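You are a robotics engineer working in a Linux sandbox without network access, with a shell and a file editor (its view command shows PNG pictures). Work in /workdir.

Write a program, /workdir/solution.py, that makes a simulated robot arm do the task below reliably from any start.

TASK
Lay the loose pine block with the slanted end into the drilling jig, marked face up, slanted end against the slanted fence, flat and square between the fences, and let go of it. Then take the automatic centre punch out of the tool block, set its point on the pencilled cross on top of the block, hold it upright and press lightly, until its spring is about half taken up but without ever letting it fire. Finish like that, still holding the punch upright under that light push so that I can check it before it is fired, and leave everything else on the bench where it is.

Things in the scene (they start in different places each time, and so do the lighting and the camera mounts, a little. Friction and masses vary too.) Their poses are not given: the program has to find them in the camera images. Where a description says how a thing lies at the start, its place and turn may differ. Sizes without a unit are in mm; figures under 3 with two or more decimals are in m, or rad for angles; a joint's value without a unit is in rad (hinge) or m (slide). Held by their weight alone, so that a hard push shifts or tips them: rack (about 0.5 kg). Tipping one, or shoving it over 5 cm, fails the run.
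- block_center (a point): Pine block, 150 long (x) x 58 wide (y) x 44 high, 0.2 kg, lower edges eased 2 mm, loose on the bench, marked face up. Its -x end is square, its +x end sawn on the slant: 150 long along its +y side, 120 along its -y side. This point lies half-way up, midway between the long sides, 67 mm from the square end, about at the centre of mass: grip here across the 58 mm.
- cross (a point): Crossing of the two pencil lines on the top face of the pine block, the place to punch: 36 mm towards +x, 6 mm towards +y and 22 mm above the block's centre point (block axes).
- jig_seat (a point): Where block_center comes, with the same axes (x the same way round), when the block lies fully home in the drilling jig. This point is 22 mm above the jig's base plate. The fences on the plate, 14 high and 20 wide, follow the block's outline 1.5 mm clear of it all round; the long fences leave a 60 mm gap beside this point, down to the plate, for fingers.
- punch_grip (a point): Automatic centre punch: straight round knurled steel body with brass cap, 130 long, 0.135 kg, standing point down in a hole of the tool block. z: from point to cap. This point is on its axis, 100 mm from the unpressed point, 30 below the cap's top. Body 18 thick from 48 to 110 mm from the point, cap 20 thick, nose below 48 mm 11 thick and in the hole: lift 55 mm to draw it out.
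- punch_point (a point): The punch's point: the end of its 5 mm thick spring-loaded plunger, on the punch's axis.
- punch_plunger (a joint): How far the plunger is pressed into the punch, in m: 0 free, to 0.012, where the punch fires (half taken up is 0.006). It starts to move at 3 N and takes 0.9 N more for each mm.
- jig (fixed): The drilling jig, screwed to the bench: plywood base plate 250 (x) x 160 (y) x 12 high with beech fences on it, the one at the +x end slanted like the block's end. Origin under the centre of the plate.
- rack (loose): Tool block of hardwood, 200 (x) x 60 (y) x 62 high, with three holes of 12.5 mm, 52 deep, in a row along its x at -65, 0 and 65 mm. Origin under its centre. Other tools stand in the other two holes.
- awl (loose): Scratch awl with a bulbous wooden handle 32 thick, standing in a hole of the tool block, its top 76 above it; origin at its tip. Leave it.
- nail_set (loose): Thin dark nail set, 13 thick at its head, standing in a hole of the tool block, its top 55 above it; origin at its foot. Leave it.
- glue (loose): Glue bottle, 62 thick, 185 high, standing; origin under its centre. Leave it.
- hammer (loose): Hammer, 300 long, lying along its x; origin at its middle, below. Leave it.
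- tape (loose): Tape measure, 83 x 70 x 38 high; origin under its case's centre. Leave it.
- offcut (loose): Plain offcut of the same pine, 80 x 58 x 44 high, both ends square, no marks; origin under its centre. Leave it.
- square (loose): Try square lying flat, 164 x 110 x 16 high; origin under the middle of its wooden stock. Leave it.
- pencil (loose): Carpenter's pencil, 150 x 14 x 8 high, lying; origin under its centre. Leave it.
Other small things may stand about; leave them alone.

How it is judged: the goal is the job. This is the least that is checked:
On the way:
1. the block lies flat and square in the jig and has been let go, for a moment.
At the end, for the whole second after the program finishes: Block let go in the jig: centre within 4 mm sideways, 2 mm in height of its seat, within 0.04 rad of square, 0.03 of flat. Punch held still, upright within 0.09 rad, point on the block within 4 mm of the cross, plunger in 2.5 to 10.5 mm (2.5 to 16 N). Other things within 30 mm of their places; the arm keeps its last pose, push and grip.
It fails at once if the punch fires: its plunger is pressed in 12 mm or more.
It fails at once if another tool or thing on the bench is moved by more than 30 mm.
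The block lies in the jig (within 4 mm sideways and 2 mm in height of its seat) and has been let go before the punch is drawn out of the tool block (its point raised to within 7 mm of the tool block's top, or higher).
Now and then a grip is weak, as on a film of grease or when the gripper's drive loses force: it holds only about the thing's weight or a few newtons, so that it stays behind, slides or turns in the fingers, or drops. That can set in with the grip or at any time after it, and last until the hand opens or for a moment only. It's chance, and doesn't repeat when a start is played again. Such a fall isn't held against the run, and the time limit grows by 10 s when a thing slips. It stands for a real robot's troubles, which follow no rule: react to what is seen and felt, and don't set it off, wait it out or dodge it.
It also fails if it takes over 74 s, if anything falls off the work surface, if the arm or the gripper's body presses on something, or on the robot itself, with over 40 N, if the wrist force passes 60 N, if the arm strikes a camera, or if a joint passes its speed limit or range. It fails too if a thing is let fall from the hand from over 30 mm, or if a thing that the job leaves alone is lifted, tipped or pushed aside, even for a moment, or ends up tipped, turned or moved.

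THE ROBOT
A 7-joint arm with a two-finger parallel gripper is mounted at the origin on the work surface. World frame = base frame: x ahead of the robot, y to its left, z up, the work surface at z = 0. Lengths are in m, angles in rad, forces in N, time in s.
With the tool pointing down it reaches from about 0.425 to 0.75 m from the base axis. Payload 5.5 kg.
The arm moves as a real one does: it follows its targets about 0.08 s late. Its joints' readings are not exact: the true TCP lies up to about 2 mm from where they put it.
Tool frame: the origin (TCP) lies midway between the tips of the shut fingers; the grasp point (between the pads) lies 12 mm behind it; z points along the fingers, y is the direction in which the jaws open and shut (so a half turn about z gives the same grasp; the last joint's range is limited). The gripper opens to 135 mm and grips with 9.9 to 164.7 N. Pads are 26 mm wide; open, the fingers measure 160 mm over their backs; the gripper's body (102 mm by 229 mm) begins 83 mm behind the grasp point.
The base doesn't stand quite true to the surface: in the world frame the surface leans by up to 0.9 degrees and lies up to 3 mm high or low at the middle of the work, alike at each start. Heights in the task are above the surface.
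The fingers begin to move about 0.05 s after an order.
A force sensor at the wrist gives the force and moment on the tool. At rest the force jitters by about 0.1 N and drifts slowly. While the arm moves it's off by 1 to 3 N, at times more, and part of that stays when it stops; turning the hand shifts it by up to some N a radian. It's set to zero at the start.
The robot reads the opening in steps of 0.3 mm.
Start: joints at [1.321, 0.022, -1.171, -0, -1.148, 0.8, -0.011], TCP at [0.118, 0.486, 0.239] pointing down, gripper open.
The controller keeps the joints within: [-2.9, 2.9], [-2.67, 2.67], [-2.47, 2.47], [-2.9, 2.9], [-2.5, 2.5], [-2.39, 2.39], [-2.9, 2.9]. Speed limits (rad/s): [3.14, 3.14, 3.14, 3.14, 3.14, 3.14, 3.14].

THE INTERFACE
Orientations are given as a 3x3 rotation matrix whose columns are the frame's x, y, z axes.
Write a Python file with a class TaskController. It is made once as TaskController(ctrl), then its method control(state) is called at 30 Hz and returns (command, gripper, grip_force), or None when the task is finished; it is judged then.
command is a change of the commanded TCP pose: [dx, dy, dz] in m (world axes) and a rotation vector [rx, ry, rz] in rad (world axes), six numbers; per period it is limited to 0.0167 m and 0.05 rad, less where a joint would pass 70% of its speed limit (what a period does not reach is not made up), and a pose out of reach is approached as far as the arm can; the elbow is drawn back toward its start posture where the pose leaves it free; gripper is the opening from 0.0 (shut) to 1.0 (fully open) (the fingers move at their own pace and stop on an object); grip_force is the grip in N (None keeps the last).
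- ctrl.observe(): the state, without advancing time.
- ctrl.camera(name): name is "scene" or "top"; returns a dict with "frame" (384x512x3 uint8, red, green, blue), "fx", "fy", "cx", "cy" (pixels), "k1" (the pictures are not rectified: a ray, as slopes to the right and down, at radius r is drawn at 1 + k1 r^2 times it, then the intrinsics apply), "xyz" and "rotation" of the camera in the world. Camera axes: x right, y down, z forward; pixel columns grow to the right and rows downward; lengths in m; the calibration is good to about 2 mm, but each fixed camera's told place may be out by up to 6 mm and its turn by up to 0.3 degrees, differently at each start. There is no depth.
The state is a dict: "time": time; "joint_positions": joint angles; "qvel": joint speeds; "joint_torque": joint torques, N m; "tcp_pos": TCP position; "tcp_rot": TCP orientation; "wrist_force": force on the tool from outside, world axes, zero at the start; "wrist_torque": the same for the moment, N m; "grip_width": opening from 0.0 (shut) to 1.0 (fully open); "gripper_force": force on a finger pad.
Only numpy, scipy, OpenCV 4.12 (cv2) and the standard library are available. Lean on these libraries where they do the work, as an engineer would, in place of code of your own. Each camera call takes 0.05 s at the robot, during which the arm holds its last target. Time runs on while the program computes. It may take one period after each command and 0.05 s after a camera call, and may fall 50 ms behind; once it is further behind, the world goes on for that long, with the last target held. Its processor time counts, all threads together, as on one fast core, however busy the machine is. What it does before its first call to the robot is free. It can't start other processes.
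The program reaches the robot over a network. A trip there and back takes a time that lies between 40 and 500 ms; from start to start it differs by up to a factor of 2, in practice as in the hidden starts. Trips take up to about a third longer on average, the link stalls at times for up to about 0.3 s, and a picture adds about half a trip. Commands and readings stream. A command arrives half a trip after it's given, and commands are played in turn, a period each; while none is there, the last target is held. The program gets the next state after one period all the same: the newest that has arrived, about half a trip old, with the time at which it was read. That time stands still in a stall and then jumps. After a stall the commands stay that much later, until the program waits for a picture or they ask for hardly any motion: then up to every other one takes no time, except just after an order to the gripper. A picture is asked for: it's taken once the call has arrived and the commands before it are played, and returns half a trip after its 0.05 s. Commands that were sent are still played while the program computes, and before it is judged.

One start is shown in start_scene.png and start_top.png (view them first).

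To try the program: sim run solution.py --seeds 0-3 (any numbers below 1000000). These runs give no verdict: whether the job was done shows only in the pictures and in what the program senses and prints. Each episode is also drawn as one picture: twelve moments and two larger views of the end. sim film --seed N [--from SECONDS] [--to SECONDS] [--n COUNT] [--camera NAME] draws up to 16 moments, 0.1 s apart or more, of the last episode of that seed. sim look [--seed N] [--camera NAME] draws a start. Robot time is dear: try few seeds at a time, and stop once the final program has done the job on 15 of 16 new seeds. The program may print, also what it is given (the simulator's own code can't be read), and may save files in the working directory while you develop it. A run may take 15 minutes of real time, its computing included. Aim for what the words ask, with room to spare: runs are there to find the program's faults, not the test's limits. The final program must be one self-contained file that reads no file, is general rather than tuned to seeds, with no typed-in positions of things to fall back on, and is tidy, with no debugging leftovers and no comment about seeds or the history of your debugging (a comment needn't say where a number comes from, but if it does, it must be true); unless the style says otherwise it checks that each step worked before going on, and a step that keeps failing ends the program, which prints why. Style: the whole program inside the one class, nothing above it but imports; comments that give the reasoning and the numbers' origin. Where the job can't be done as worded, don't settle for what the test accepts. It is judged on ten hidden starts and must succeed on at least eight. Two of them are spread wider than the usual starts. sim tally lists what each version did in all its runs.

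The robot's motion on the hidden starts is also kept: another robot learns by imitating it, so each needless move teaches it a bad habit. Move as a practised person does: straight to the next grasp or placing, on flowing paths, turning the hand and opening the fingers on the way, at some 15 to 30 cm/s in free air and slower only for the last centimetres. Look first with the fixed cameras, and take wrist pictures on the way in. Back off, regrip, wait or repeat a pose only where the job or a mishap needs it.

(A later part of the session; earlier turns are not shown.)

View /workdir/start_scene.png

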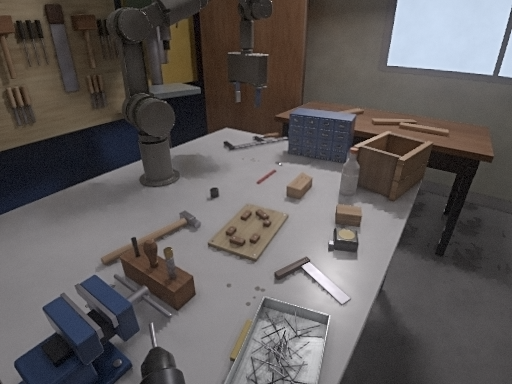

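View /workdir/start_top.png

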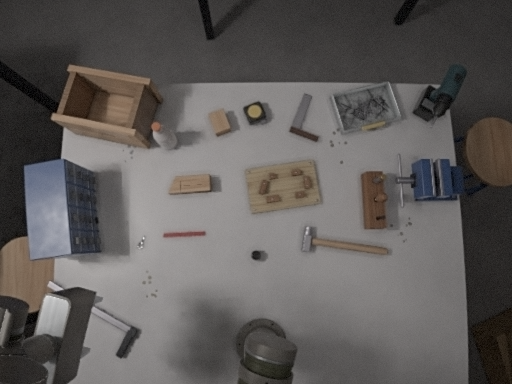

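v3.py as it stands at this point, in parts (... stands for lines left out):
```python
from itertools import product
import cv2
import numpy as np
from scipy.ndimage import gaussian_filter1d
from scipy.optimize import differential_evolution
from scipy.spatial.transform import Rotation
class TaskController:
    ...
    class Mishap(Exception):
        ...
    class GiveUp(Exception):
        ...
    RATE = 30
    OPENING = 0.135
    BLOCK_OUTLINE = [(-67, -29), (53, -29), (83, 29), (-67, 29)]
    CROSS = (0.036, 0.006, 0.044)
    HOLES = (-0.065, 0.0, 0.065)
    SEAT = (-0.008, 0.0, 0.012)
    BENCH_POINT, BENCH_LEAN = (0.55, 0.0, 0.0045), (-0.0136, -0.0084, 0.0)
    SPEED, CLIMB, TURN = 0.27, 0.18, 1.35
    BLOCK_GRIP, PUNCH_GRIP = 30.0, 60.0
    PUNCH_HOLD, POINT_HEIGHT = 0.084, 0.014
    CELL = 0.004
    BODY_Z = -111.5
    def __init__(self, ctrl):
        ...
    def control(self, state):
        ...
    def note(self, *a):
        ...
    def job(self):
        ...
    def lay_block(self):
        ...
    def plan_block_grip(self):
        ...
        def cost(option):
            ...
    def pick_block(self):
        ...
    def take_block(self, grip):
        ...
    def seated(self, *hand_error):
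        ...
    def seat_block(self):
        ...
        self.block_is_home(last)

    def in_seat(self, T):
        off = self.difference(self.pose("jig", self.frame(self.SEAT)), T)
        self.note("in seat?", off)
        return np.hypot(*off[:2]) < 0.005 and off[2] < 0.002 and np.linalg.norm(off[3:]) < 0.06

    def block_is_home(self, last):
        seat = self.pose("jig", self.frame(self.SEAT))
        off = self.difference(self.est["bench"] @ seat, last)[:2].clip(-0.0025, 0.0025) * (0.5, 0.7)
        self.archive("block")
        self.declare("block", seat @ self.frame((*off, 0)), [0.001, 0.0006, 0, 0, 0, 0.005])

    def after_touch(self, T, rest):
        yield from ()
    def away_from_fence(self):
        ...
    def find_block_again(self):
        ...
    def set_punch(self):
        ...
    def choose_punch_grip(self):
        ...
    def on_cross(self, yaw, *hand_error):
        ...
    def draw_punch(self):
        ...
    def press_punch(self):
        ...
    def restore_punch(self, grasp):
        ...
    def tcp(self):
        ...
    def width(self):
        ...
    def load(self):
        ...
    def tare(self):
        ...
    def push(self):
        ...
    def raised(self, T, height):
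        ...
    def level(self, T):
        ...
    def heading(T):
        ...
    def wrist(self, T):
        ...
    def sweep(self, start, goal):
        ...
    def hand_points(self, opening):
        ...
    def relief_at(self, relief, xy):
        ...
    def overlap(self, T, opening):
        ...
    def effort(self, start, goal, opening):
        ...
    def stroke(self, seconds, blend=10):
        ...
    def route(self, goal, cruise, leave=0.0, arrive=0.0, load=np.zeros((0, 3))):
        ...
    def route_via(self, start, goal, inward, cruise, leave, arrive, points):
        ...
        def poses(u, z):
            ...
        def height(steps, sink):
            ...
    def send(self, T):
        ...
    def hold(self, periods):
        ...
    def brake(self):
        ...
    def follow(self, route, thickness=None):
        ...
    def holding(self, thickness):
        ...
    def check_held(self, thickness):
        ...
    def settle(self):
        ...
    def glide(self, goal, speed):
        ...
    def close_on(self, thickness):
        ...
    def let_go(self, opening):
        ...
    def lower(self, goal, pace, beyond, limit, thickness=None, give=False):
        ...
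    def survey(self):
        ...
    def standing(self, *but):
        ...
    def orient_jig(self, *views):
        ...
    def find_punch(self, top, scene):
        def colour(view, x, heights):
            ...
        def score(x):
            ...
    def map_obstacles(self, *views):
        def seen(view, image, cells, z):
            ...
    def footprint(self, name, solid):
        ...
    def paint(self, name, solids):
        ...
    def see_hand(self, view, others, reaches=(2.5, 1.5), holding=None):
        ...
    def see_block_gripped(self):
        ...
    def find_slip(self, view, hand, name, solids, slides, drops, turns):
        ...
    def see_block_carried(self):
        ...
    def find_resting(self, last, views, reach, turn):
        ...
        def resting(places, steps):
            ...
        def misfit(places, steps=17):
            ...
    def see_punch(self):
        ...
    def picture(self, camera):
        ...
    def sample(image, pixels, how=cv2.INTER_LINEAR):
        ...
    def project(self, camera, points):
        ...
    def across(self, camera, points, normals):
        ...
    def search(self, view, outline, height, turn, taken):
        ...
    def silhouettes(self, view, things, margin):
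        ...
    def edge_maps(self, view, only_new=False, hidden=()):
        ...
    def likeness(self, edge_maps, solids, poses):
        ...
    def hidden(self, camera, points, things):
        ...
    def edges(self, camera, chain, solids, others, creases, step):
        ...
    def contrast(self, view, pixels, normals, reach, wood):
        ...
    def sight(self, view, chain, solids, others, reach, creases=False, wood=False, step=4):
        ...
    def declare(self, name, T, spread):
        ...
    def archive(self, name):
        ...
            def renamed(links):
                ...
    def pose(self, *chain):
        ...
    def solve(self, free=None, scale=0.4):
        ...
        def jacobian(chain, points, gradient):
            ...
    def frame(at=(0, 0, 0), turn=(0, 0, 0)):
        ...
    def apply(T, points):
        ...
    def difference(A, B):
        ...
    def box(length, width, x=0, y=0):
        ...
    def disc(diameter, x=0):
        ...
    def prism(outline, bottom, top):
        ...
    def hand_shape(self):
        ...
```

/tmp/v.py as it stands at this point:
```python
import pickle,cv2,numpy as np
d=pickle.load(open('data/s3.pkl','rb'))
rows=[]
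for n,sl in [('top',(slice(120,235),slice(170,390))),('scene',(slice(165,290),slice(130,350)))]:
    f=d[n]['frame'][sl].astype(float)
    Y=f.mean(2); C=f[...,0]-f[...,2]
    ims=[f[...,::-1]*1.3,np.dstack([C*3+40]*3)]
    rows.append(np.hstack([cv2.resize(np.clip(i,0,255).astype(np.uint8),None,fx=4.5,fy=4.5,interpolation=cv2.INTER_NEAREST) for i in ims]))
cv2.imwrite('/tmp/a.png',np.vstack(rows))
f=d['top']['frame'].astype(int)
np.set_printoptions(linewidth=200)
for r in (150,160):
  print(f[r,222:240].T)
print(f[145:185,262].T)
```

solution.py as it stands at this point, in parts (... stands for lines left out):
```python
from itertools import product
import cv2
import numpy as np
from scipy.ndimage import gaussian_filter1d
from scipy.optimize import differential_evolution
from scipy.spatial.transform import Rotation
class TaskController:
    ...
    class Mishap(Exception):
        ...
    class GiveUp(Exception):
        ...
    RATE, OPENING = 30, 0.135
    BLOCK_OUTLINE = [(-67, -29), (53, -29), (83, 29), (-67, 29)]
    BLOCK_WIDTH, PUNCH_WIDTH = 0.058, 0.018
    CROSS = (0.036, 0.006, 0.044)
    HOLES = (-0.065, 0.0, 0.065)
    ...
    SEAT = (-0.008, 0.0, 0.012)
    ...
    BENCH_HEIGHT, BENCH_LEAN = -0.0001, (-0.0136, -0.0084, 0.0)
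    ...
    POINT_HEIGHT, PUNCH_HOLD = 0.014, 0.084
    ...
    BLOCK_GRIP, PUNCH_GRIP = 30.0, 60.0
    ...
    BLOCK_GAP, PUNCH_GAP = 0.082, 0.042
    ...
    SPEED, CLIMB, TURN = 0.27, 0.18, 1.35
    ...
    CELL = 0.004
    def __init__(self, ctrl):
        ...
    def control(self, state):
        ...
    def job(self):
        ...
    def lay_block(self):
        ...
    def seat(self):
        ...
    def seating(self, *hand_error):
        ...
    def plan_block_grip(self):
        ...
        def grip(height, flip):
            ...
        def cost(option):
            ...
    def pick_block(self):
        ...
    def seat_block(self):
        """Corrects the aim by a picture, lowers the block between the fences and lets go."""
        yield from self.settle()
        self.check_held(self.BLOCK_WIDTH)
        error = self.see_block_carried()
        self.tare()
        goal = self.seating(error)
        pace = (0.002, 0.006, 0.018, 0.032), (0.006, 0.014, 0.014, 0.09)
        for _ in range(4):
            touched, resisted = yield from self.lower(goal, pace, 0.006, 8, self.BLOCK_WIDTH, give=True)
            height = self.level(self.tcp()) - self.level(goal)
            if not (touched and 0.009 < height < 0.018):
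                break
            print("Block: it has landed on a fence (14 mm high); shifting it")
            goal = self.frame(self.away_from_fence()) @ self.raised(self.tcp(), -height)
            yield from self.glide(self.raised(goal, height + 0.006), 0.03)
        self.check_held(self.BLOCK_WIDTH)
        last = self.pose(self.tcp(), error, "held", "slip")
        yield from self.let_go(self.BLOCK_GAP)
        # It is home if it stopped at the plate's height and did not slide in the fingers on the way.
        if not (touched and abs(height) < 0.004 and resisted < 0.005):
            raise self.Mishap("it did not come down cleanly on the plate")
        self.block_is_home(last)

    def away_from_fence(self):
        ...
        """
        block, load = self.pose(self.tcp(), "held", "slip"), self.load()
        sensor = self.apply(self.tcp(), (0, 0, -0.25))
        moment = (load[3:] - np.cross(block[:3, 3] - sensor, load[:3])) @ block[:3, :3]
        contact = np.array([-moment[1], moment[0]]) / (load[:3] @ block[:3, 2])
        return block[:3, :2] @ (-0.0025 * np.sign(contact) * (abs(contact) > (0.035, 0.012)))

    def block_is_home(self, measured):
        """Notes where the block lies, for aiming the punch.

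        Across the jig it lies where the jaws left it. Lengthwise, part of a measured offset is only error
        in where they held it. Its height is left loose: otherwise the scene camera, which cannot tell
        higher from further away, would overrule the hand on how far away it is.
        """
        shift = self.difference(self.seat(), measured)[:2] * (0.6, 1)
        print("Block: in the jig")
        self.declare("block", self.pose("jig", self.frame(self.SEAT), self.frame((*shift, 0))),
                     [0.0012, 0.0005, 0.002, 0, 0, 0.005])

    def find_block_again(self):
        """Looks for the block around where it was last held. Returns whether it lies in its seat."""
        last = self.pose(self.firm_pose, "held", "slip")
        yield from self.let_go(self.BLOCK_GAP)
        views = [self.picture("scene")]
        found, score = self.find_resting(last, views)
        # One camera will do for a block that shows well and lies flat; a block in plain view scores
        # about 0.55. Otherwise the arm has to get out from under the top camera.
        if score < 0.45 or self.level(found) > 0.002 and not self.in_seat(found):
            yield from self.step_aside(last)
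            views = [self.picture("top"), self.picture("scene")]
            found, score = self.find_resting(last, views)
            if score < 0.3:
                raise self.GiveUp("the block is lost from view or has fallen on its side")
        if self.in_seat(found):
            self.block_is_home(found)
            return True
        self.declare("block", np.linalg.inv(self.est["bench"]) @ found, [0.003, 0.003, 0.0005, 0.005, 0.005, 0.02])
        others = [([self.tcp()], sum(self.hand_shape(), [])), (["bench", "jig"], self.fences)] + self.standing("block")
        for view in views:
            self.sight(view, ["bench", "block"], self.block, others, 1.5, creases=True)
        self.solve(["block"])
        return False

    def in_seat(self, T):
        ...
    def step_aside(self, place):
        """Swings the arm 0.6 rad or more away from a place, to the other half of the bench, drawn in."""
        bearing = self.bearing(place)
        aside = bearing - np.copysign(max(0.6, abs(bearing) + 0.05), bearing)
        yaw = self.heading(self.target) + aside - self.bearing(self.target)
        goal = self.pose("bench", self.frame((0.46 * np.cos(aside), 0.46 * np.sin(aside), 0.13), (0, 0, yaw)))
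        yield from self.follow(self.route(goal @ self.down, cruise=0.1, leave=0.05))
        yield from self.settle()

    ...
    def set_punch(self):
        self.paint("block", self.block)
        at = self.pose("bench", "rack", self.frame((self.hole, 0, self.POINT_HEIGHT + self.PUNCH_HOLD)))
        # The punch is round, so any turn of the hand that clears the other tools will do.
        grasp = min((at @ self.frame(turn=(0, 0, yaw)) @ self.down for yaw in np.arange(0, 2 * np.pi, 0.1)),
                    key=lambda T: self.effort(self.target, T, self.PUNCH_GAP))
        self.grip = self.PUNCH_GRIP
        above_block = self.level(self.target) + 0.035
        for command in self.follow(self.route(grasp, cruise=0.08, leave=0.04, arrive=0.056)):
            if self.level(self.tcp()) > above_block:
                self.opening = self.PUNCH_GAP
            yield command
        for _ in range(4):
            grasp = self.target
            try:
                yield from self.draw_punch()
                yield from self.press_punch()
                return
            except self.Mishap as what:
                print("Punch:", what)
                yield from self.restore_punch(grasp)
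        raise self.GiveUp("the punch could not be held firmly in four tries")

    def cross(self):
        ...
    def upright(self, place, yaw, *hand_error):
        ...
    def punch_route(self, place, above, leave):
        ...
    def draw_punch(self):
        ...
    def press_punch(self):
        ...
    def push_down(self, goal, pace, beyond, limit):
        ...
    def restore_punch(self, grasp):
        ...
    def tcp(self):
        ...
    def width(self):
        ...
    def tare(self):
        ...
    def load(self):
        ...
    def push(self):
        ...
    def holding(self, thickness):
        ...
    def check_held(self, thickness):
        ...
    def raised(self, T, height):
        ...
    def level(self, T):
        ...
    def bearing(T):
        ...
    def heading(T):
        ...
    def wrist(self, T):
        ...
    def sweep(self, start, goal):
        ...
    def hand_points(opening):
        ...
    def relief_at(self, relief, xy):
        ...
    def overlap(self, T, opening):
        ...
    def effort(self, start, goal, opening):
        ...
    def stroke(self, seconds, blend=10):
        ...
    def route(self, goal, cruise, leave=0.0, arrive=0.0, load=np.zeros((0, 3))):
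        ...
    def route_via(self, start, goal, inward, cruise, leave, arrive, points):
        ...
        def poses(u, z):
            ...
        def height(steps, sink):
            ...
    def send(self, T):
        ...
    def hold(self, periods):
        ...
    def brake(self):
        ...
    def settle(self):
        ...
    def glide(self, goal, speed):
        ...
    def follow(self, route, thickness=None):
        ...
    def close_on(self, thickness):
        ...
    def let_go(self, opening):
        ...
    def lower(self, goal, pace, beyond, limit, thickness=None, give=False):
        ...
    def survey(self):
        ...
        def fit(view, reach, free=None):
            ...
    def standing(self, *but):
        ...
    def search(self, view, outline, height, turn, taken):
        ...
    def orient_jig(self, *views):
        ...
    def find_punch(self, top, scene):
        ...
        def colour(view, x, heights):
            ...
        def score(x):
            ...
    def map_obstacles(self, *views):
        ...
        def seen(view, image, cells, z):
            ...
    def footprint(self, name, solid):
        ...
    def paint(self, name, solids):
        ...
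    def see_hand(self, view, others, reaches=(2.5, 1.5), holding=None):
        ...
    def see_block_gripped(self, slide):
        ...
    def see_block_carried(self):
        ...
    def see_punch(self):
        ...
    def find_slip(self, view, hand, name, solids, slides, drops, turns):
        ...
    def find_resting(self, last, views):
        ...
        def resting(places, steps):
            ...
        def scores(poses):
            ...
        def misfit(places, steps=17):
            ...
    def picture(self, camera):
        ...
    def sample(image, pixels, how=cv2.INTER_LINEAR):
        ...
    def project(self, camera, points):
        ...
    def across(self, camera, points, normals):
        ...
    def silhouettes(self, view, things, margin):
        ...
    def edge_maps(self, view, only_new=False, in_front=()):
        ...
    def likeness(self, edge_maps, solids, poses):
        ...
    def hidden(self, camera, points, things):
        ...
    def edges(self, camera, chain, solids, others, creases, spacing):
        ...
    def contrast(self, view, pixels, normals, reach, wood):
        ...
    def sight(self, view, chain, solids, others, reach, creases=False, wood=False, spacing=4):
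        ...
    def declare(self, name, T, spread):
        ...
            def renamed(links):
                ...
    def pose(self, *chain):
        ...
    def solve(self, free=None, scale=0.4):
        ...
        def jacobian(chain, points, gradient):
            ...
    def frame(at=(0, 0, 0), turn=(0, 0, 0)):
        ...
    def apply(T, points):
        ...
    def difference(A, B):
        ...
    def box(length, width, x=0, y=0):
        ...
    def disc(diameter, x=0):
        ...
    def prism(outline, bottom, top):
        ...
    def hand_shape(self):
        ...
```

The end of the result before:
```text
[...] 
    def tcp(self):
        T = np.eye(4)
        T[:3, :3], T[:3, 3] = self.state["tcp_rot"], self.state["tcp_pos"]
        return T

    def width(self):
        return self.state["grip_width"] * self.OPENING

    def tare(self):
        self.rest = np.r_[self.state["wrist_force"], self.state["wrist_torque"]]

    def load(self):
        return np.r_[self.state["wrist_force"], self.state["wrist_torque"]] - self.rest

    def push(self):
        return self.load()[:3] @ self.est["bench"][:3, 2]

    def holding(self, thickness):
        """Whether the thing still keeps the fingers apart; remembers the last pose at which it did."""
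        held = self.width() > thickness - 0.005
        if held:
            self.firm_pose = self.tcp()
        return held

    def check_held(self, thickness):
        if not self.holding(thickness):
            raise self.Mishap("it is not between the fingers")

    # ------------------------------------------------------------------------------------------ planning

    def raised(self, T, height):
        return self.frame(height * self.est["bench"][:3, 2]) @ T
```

```bash
cd /workdir && python3 - <<'E'
s=open('solution.py').read()
def rep(a,b):
    global s
    assert s.count(a)==1,a
    s=s.replace(a,b)
rep('''    def block_is_home(self, measured):
        """Notes where the block lies, for aiming the punch.
''','''    def block_is_home(self, last):
        """Notes where the seated block lies, from where it was last held, for aiming the punch.
''')
rep("shift = self.difference(self.seat(), measured)[:2] * (0.6, 1)","shift = self.difference(self.seat(), last)[:2].clip(-0.004, 0.004) * (0.6, 1)")
rep("            self.block_is_home(found)\n","            self.block_is_home(last)\n")
rep('''        above_block = self.level(self.target) + 0.035
        for command in self.follow(self.route(grasp, cruise=0.08, leave=0.04, arrive=0.056)):
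            if self.level(self.tcp()) > above_block:
''','''        for command in self.follow(self.route(grasp, cruise=0.08, leave=0.04, arrive=0.056)):
            # The fingers narrow on the way, once they are clear of the seated block's top, 56 mm up.
            if self.level(self.tcp()) > 0.062:
''')
rep('''        """Swings the arm 0.6 rad or more away from a place, to the other half of the bench, drawn in."""''',
    '''        """Swings the arm 0.6 rad or more away from a place, drawn in and higher than the standing tools."""''')
rep("0.46 * np.sin(aside), 0.13)","0.46 * np.sin(aside), 0.17)")
open('solution.py','w').write(s)
E
sim run solution.py --seeds 100-103
```

```text
seed 100: ran (18.43 s, 0.74 s of it while the program computed)
  peaks (forces smoothed over 0.04 s; joint_speed as a share of its limit): {'wrist_N': 7.84, 'joint_speed': 0.43}
  printed:
    Block: in the jig
    Punch: held 0.6 mm from the cross, leaning 0.007 rad, at 8.1 N (plunger in 5.7 mm)
seed 101: ran (17.99 s, 0.71 s of it while the program computed)
  peaks (forces smoothed over 0.04 s; joint_speed as a share of its limit): {'wrist_N': 15.02, 'joint_speed': 0.52}
  printed:
    Block: in the jig
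    Punch: held 0.5 mm from the cross, leaning 0.001 rad, at 8.2 N (plunger in 5.7 mm)
seed 102: ran (17.97 s, 0.69 s of it while the program computed)
  peaks (forces smoothed over 0.04 s; joint_speed as a share of its limit): {'wrist_N': 8.04, 'joint_speed': 0.36}
  printed:
    Block: in the jig
    Punch: held 0.7 mm from the cross, leaning 0.005 rad, at 8.4 N (plunger in 6.0 mm)
seed 103: ran (27.36 s, 0.95 s of it while the program computed)
  peaks (forces smoothed over 0.04 s; joint_speed as a share of its limit): {'wrist_N': 27.75, 'joint_speed': 0.33}
  printed:
    Block: it has landed on a fence (14 mm high); shifting it
    Block: it did not come down cleanly on the plate
    Block: in the jig
    Punch: the grip is weak
    Punch: held 0.5 mm from the cross, leaning 0.002 rad, at 8.3 N (plunger in 5.9 mm)
seed 100 drawn, picture: /workdir/pics/film_66_100.png
seed 101 drawn, picture: /workdir/pics/film_66_101.png
seed 102 drawn, picture: /workdir/pics/film_66_102.png
seed 103 drawn, picture: /workdir/pics/film_66_103.png
4 run
```

View /workdir/pics/film_66_103.png

```bash
cd /workdir && cat > ends.py <<'E'
import cv2,sys,glob,numpy as np
ims=[]
for sd in sys.argv[1:]:
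    f=sorted(glob.glob(f'pics/film_*_{sd}.png'),key=lambda n:int(n.split('_')[1]))[-1]
    im=cv2.imread(f)[675:,600:][130:330,190:450]
    im=cv2.resize(im,None,fx=3.5,fy=3.5,interpolation=cv2.INTER_CUBIC); cv2.putText(im,sd,(8,30),0,1,(0,255,255),2); ims.append(im)
cv2.imwrite('/tmp/a.png',np.vstack([np.hstack(ims[i:i+2]) for i in range(0,len(ims),2)]))
E
python3 ends.py 100 101 102 103; sim tally | tail -2
```

View /tmp/a.png

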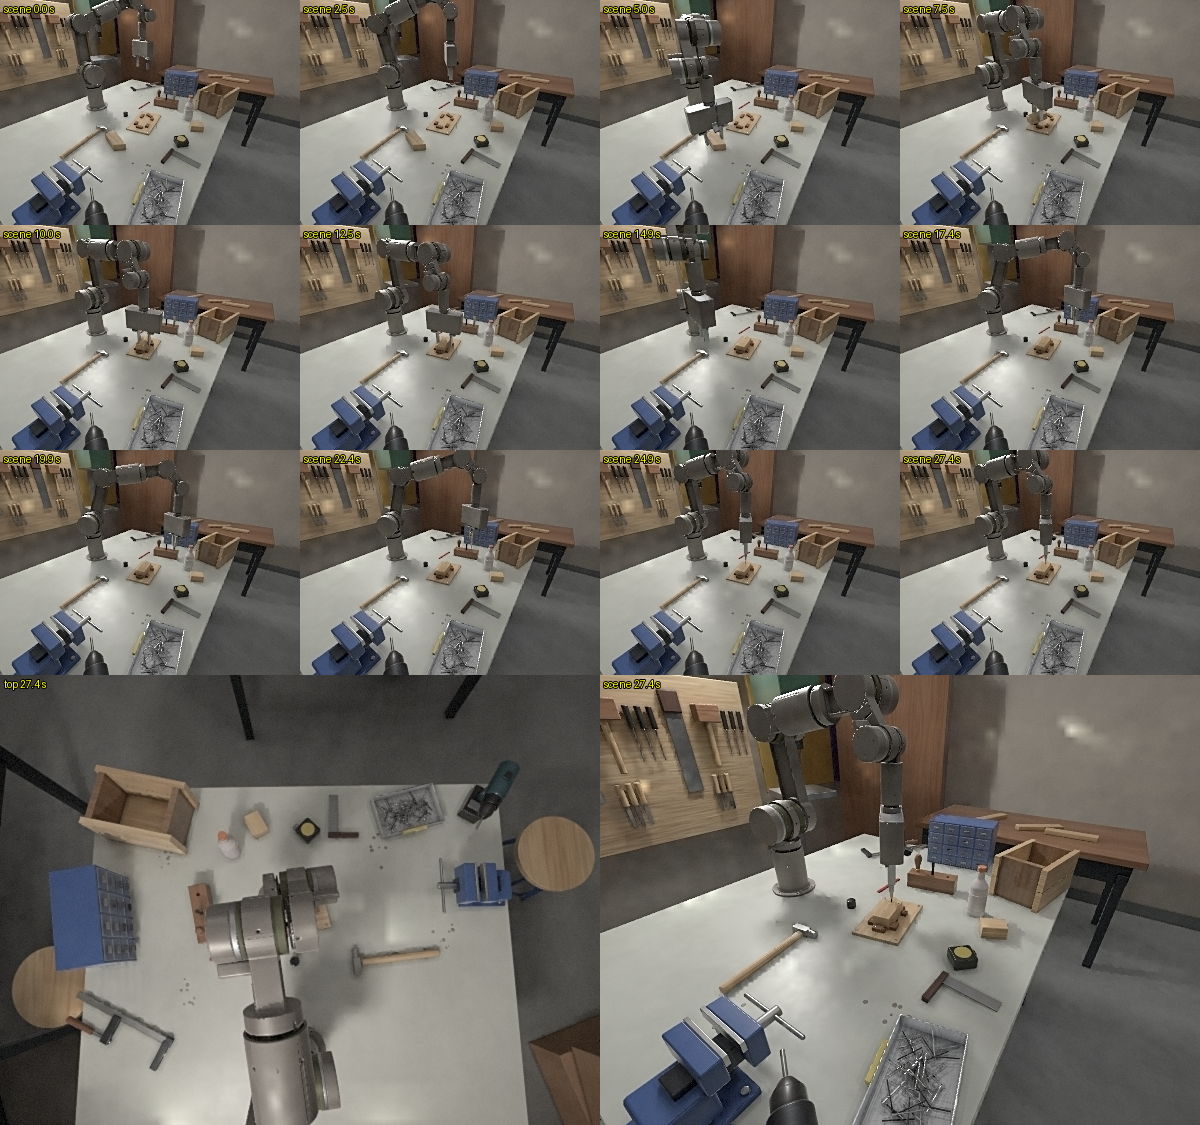

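```text
version 16, dev.py: 2 runs, on seeds 26,29; peak wrist force 20 N, highest fall 0 mm, largest shift of a thing to be left alone 5 mm
version 17, solution.py as it stands: 4 runs, on seeds 100-103; peak wrist force 28 N, highest fall 0 mm, largest shift of a thing to be left alone 2 mm
```

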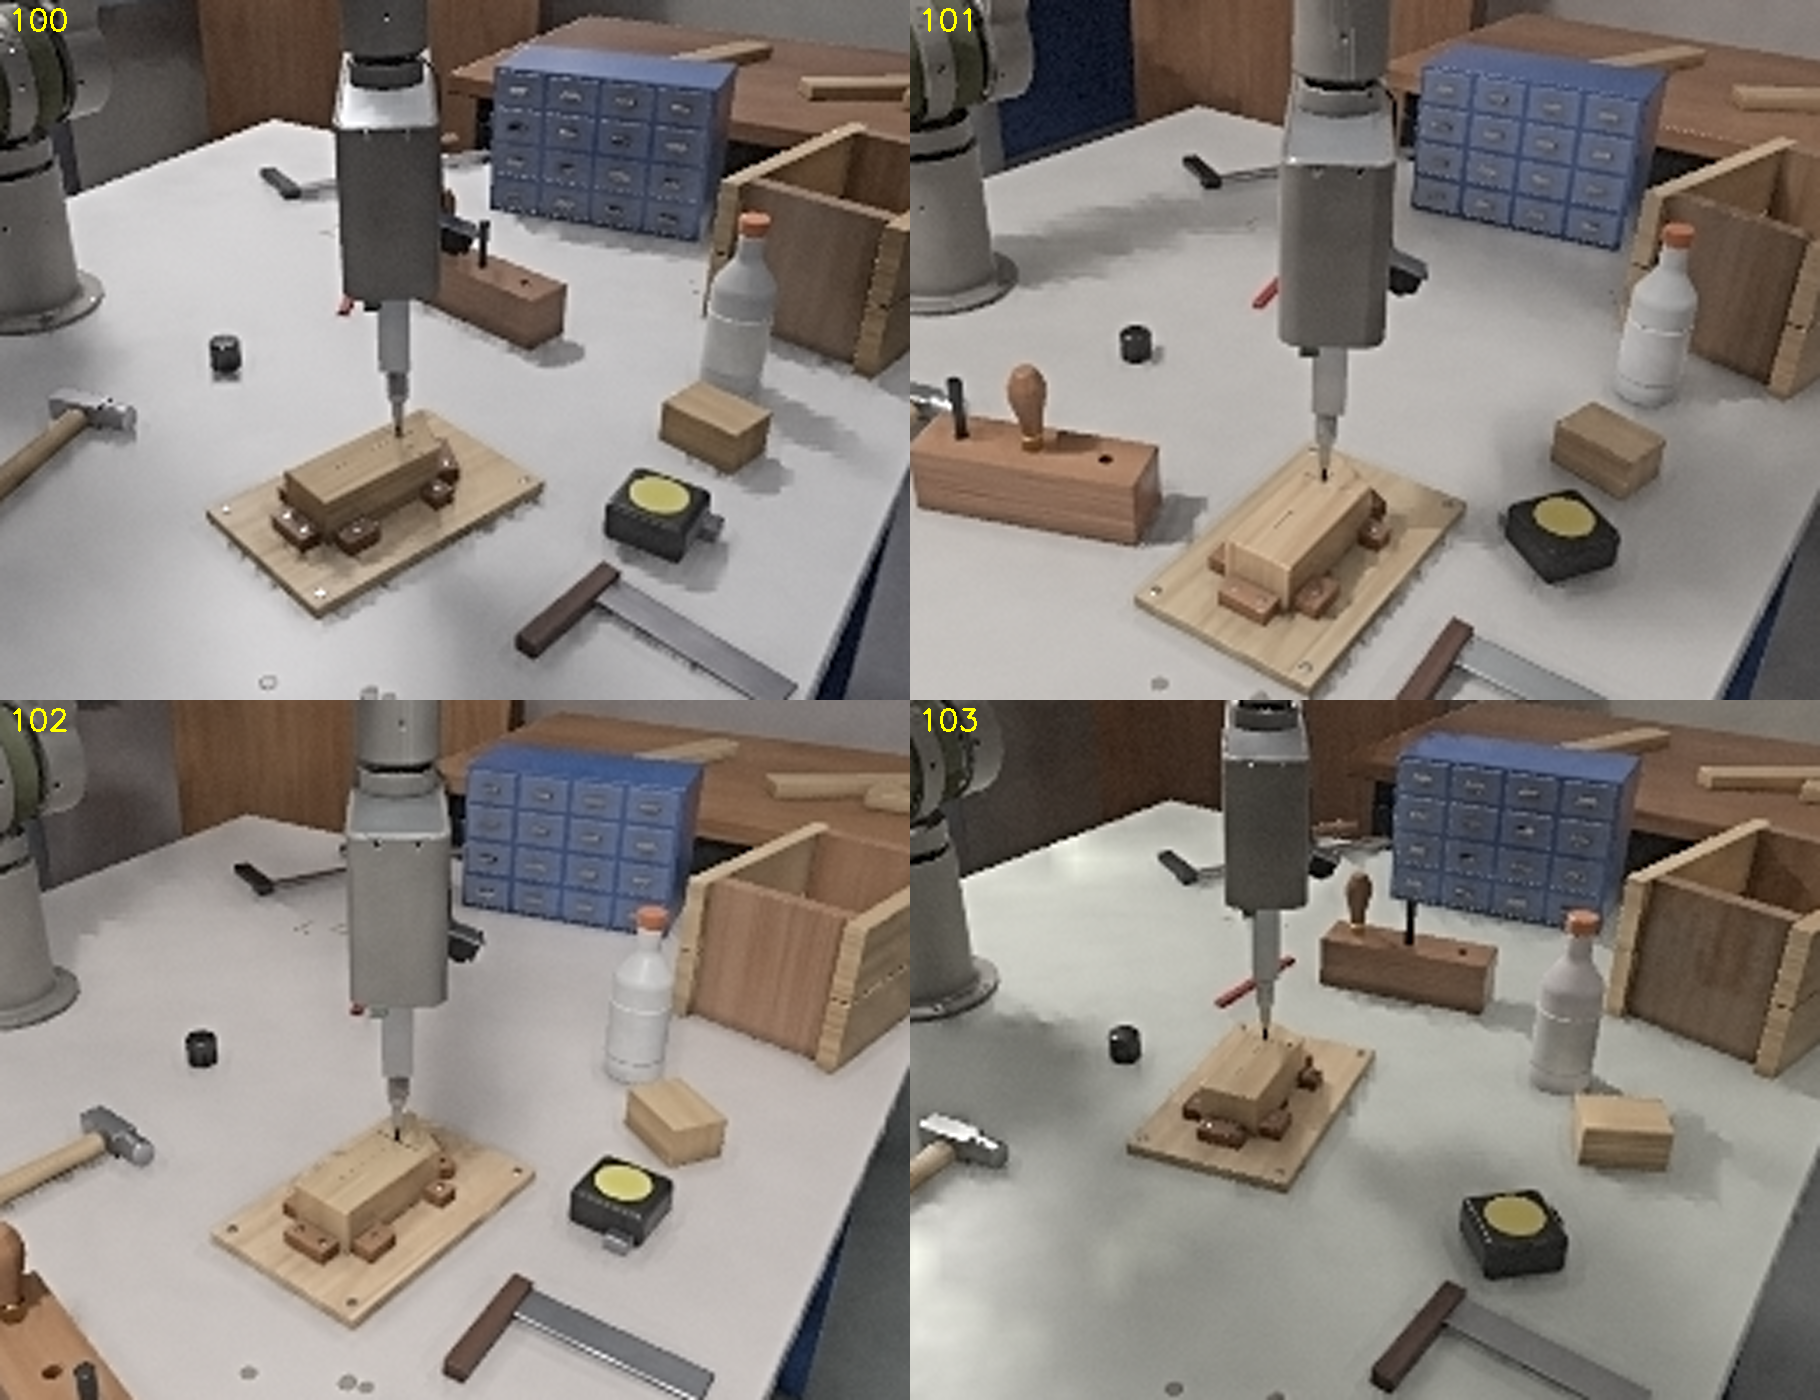

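```bash
cd /workdir && python3 - <<'E'
import cv2,numpy as np
ims=[]
for sd,(x,y) in {100:(304,254),101:(308,266),102:(303,255),103:(291,227)}.items():
    im=cv2.imread(f'pics/film_66_{sd}.png')[675:,600:][y-18:y+32,x-38:x+24]
    ims.append(cv2.resize(im,None,fx=14,fy=14,interpolation=cv2.INTER_CUBIC))
cv2.imwrite('/tmp/a.png',np.vstack([np.hstack(ims[:2]),np.hstack(ims[2:])]))
E
```

View /tmp/a.png

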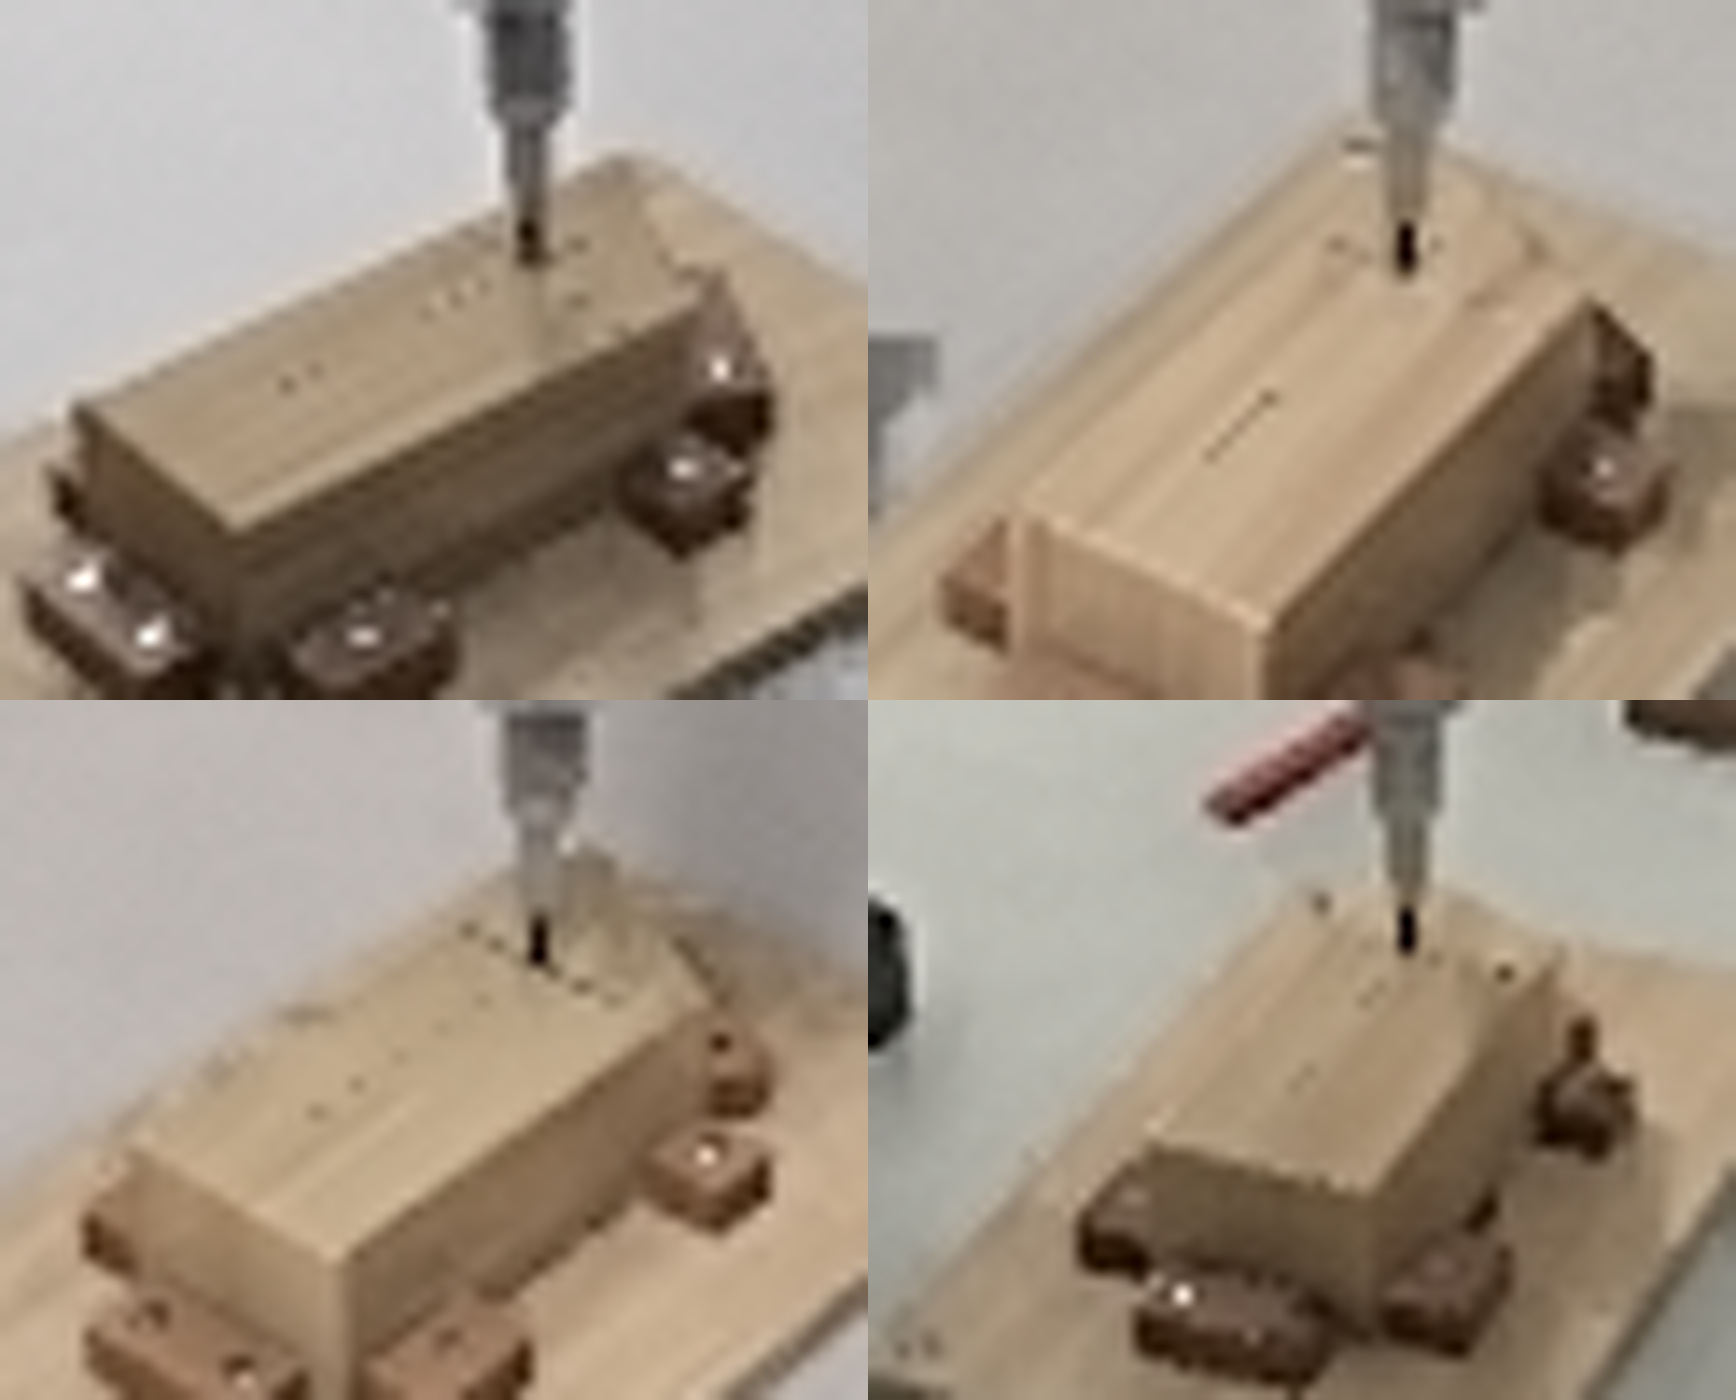

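```bash
cd /workdir && sim run solution.py --seeds 104-107 | sed 's/ (forces smoothed.*limit)//'; sim tally | tail -1; sim film --seed 103 --from 7.5 --to 13.5 --n 16
```

```text
seed 104: ran (20.57 s, 0.83 s of it while the program computed)
  peaks: {'wrist_N': 10.28, 'joint_speed': 0.55}
  printed:
    Block: in the jig
    Punch: held 0.1 mm from the cross, leaning 0.003 rad, at 8.5 N (plunger in 6.1 mm)
seed 105: ran (17.91 s, 0.7 s of it while the program computed)
  peaks: {'wrist_N': 11.48, 'joint_speed': 0.46}
  printed:
    Block: in the jig
    Punch: held 0.2 mm from the cross, leaning 0.005 rad, at 8.2 N (plunger in 5.8 mm)
seed 106: ran (19.24 s, 0.71 s of it while the program computed)
  peaks: {'wrist_N': 6.85, 'joint_speed': 0.21}
  printed:
    Block: in the jig
    Punch: held 0.4 mm from the cross, leaning 0.003 rad, at 8.2 N (plunger in 5.8 mm)
seed 107: ran (21.72 s, 0.69 s of it while the program computed)
  peaks: {'wrist_N': 12.2, 'joint_speed': 0.38}
  printed:
    Block: it has landed on a fence (14 mm high); shifting it
    Block: in the jig
    Punch: held 0.9 mm from the cross, leaning 0.005 rad, at 8.7 N (plunger in 6.4 mm)
seed 104 drawn, picture: /workdir/pics/film_70_104.png
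seed 105 drawn, picture: /workdir/pics/film_70_105.png
seed 106 drawn, picture: /workdir/pics/film_70_106.png
seed 107 drawn, picture: /workdir/pics/film_70_107.png
4 run
version 17, solution.py as it stands: 8 runs, on seeds 100-107; peak wrist force 28 N, highest fall 0 mm, largest shift of a thing to be left alone 2 mm
picture: /workdir/pics/part_2_103.png
```

View /workdir/pics/part_2_103.png

```bash
cd /workdir && cat > ends.py <<'E'
import cv2,sys,glob,numpy as np
ims=[]
for sd in sys.argv[1:]:
    f=sorted(glob.glob(f'pics/film_*_{sd}.png'),key=lambda n:int(n.split('_')[1]))[-1]
    im=cv2.imread(f)[675:,600:][195:305,250:365]
    im=cv2.resize(im,None,fx=8,fy=8,interpolation=cv2.INTER_CUBIC); cv2.putText(im,sd,(8,30),0,1,(0,255,255),2); ims.append(im)
cv2.imwrite('/tmp/a.png',np.vstack([np.hstack(ims[i:i+2]) for i in range(0,len(ims),2)]))
E
python3 ends.py 104 105 106 107
```

View /tmp/a.png

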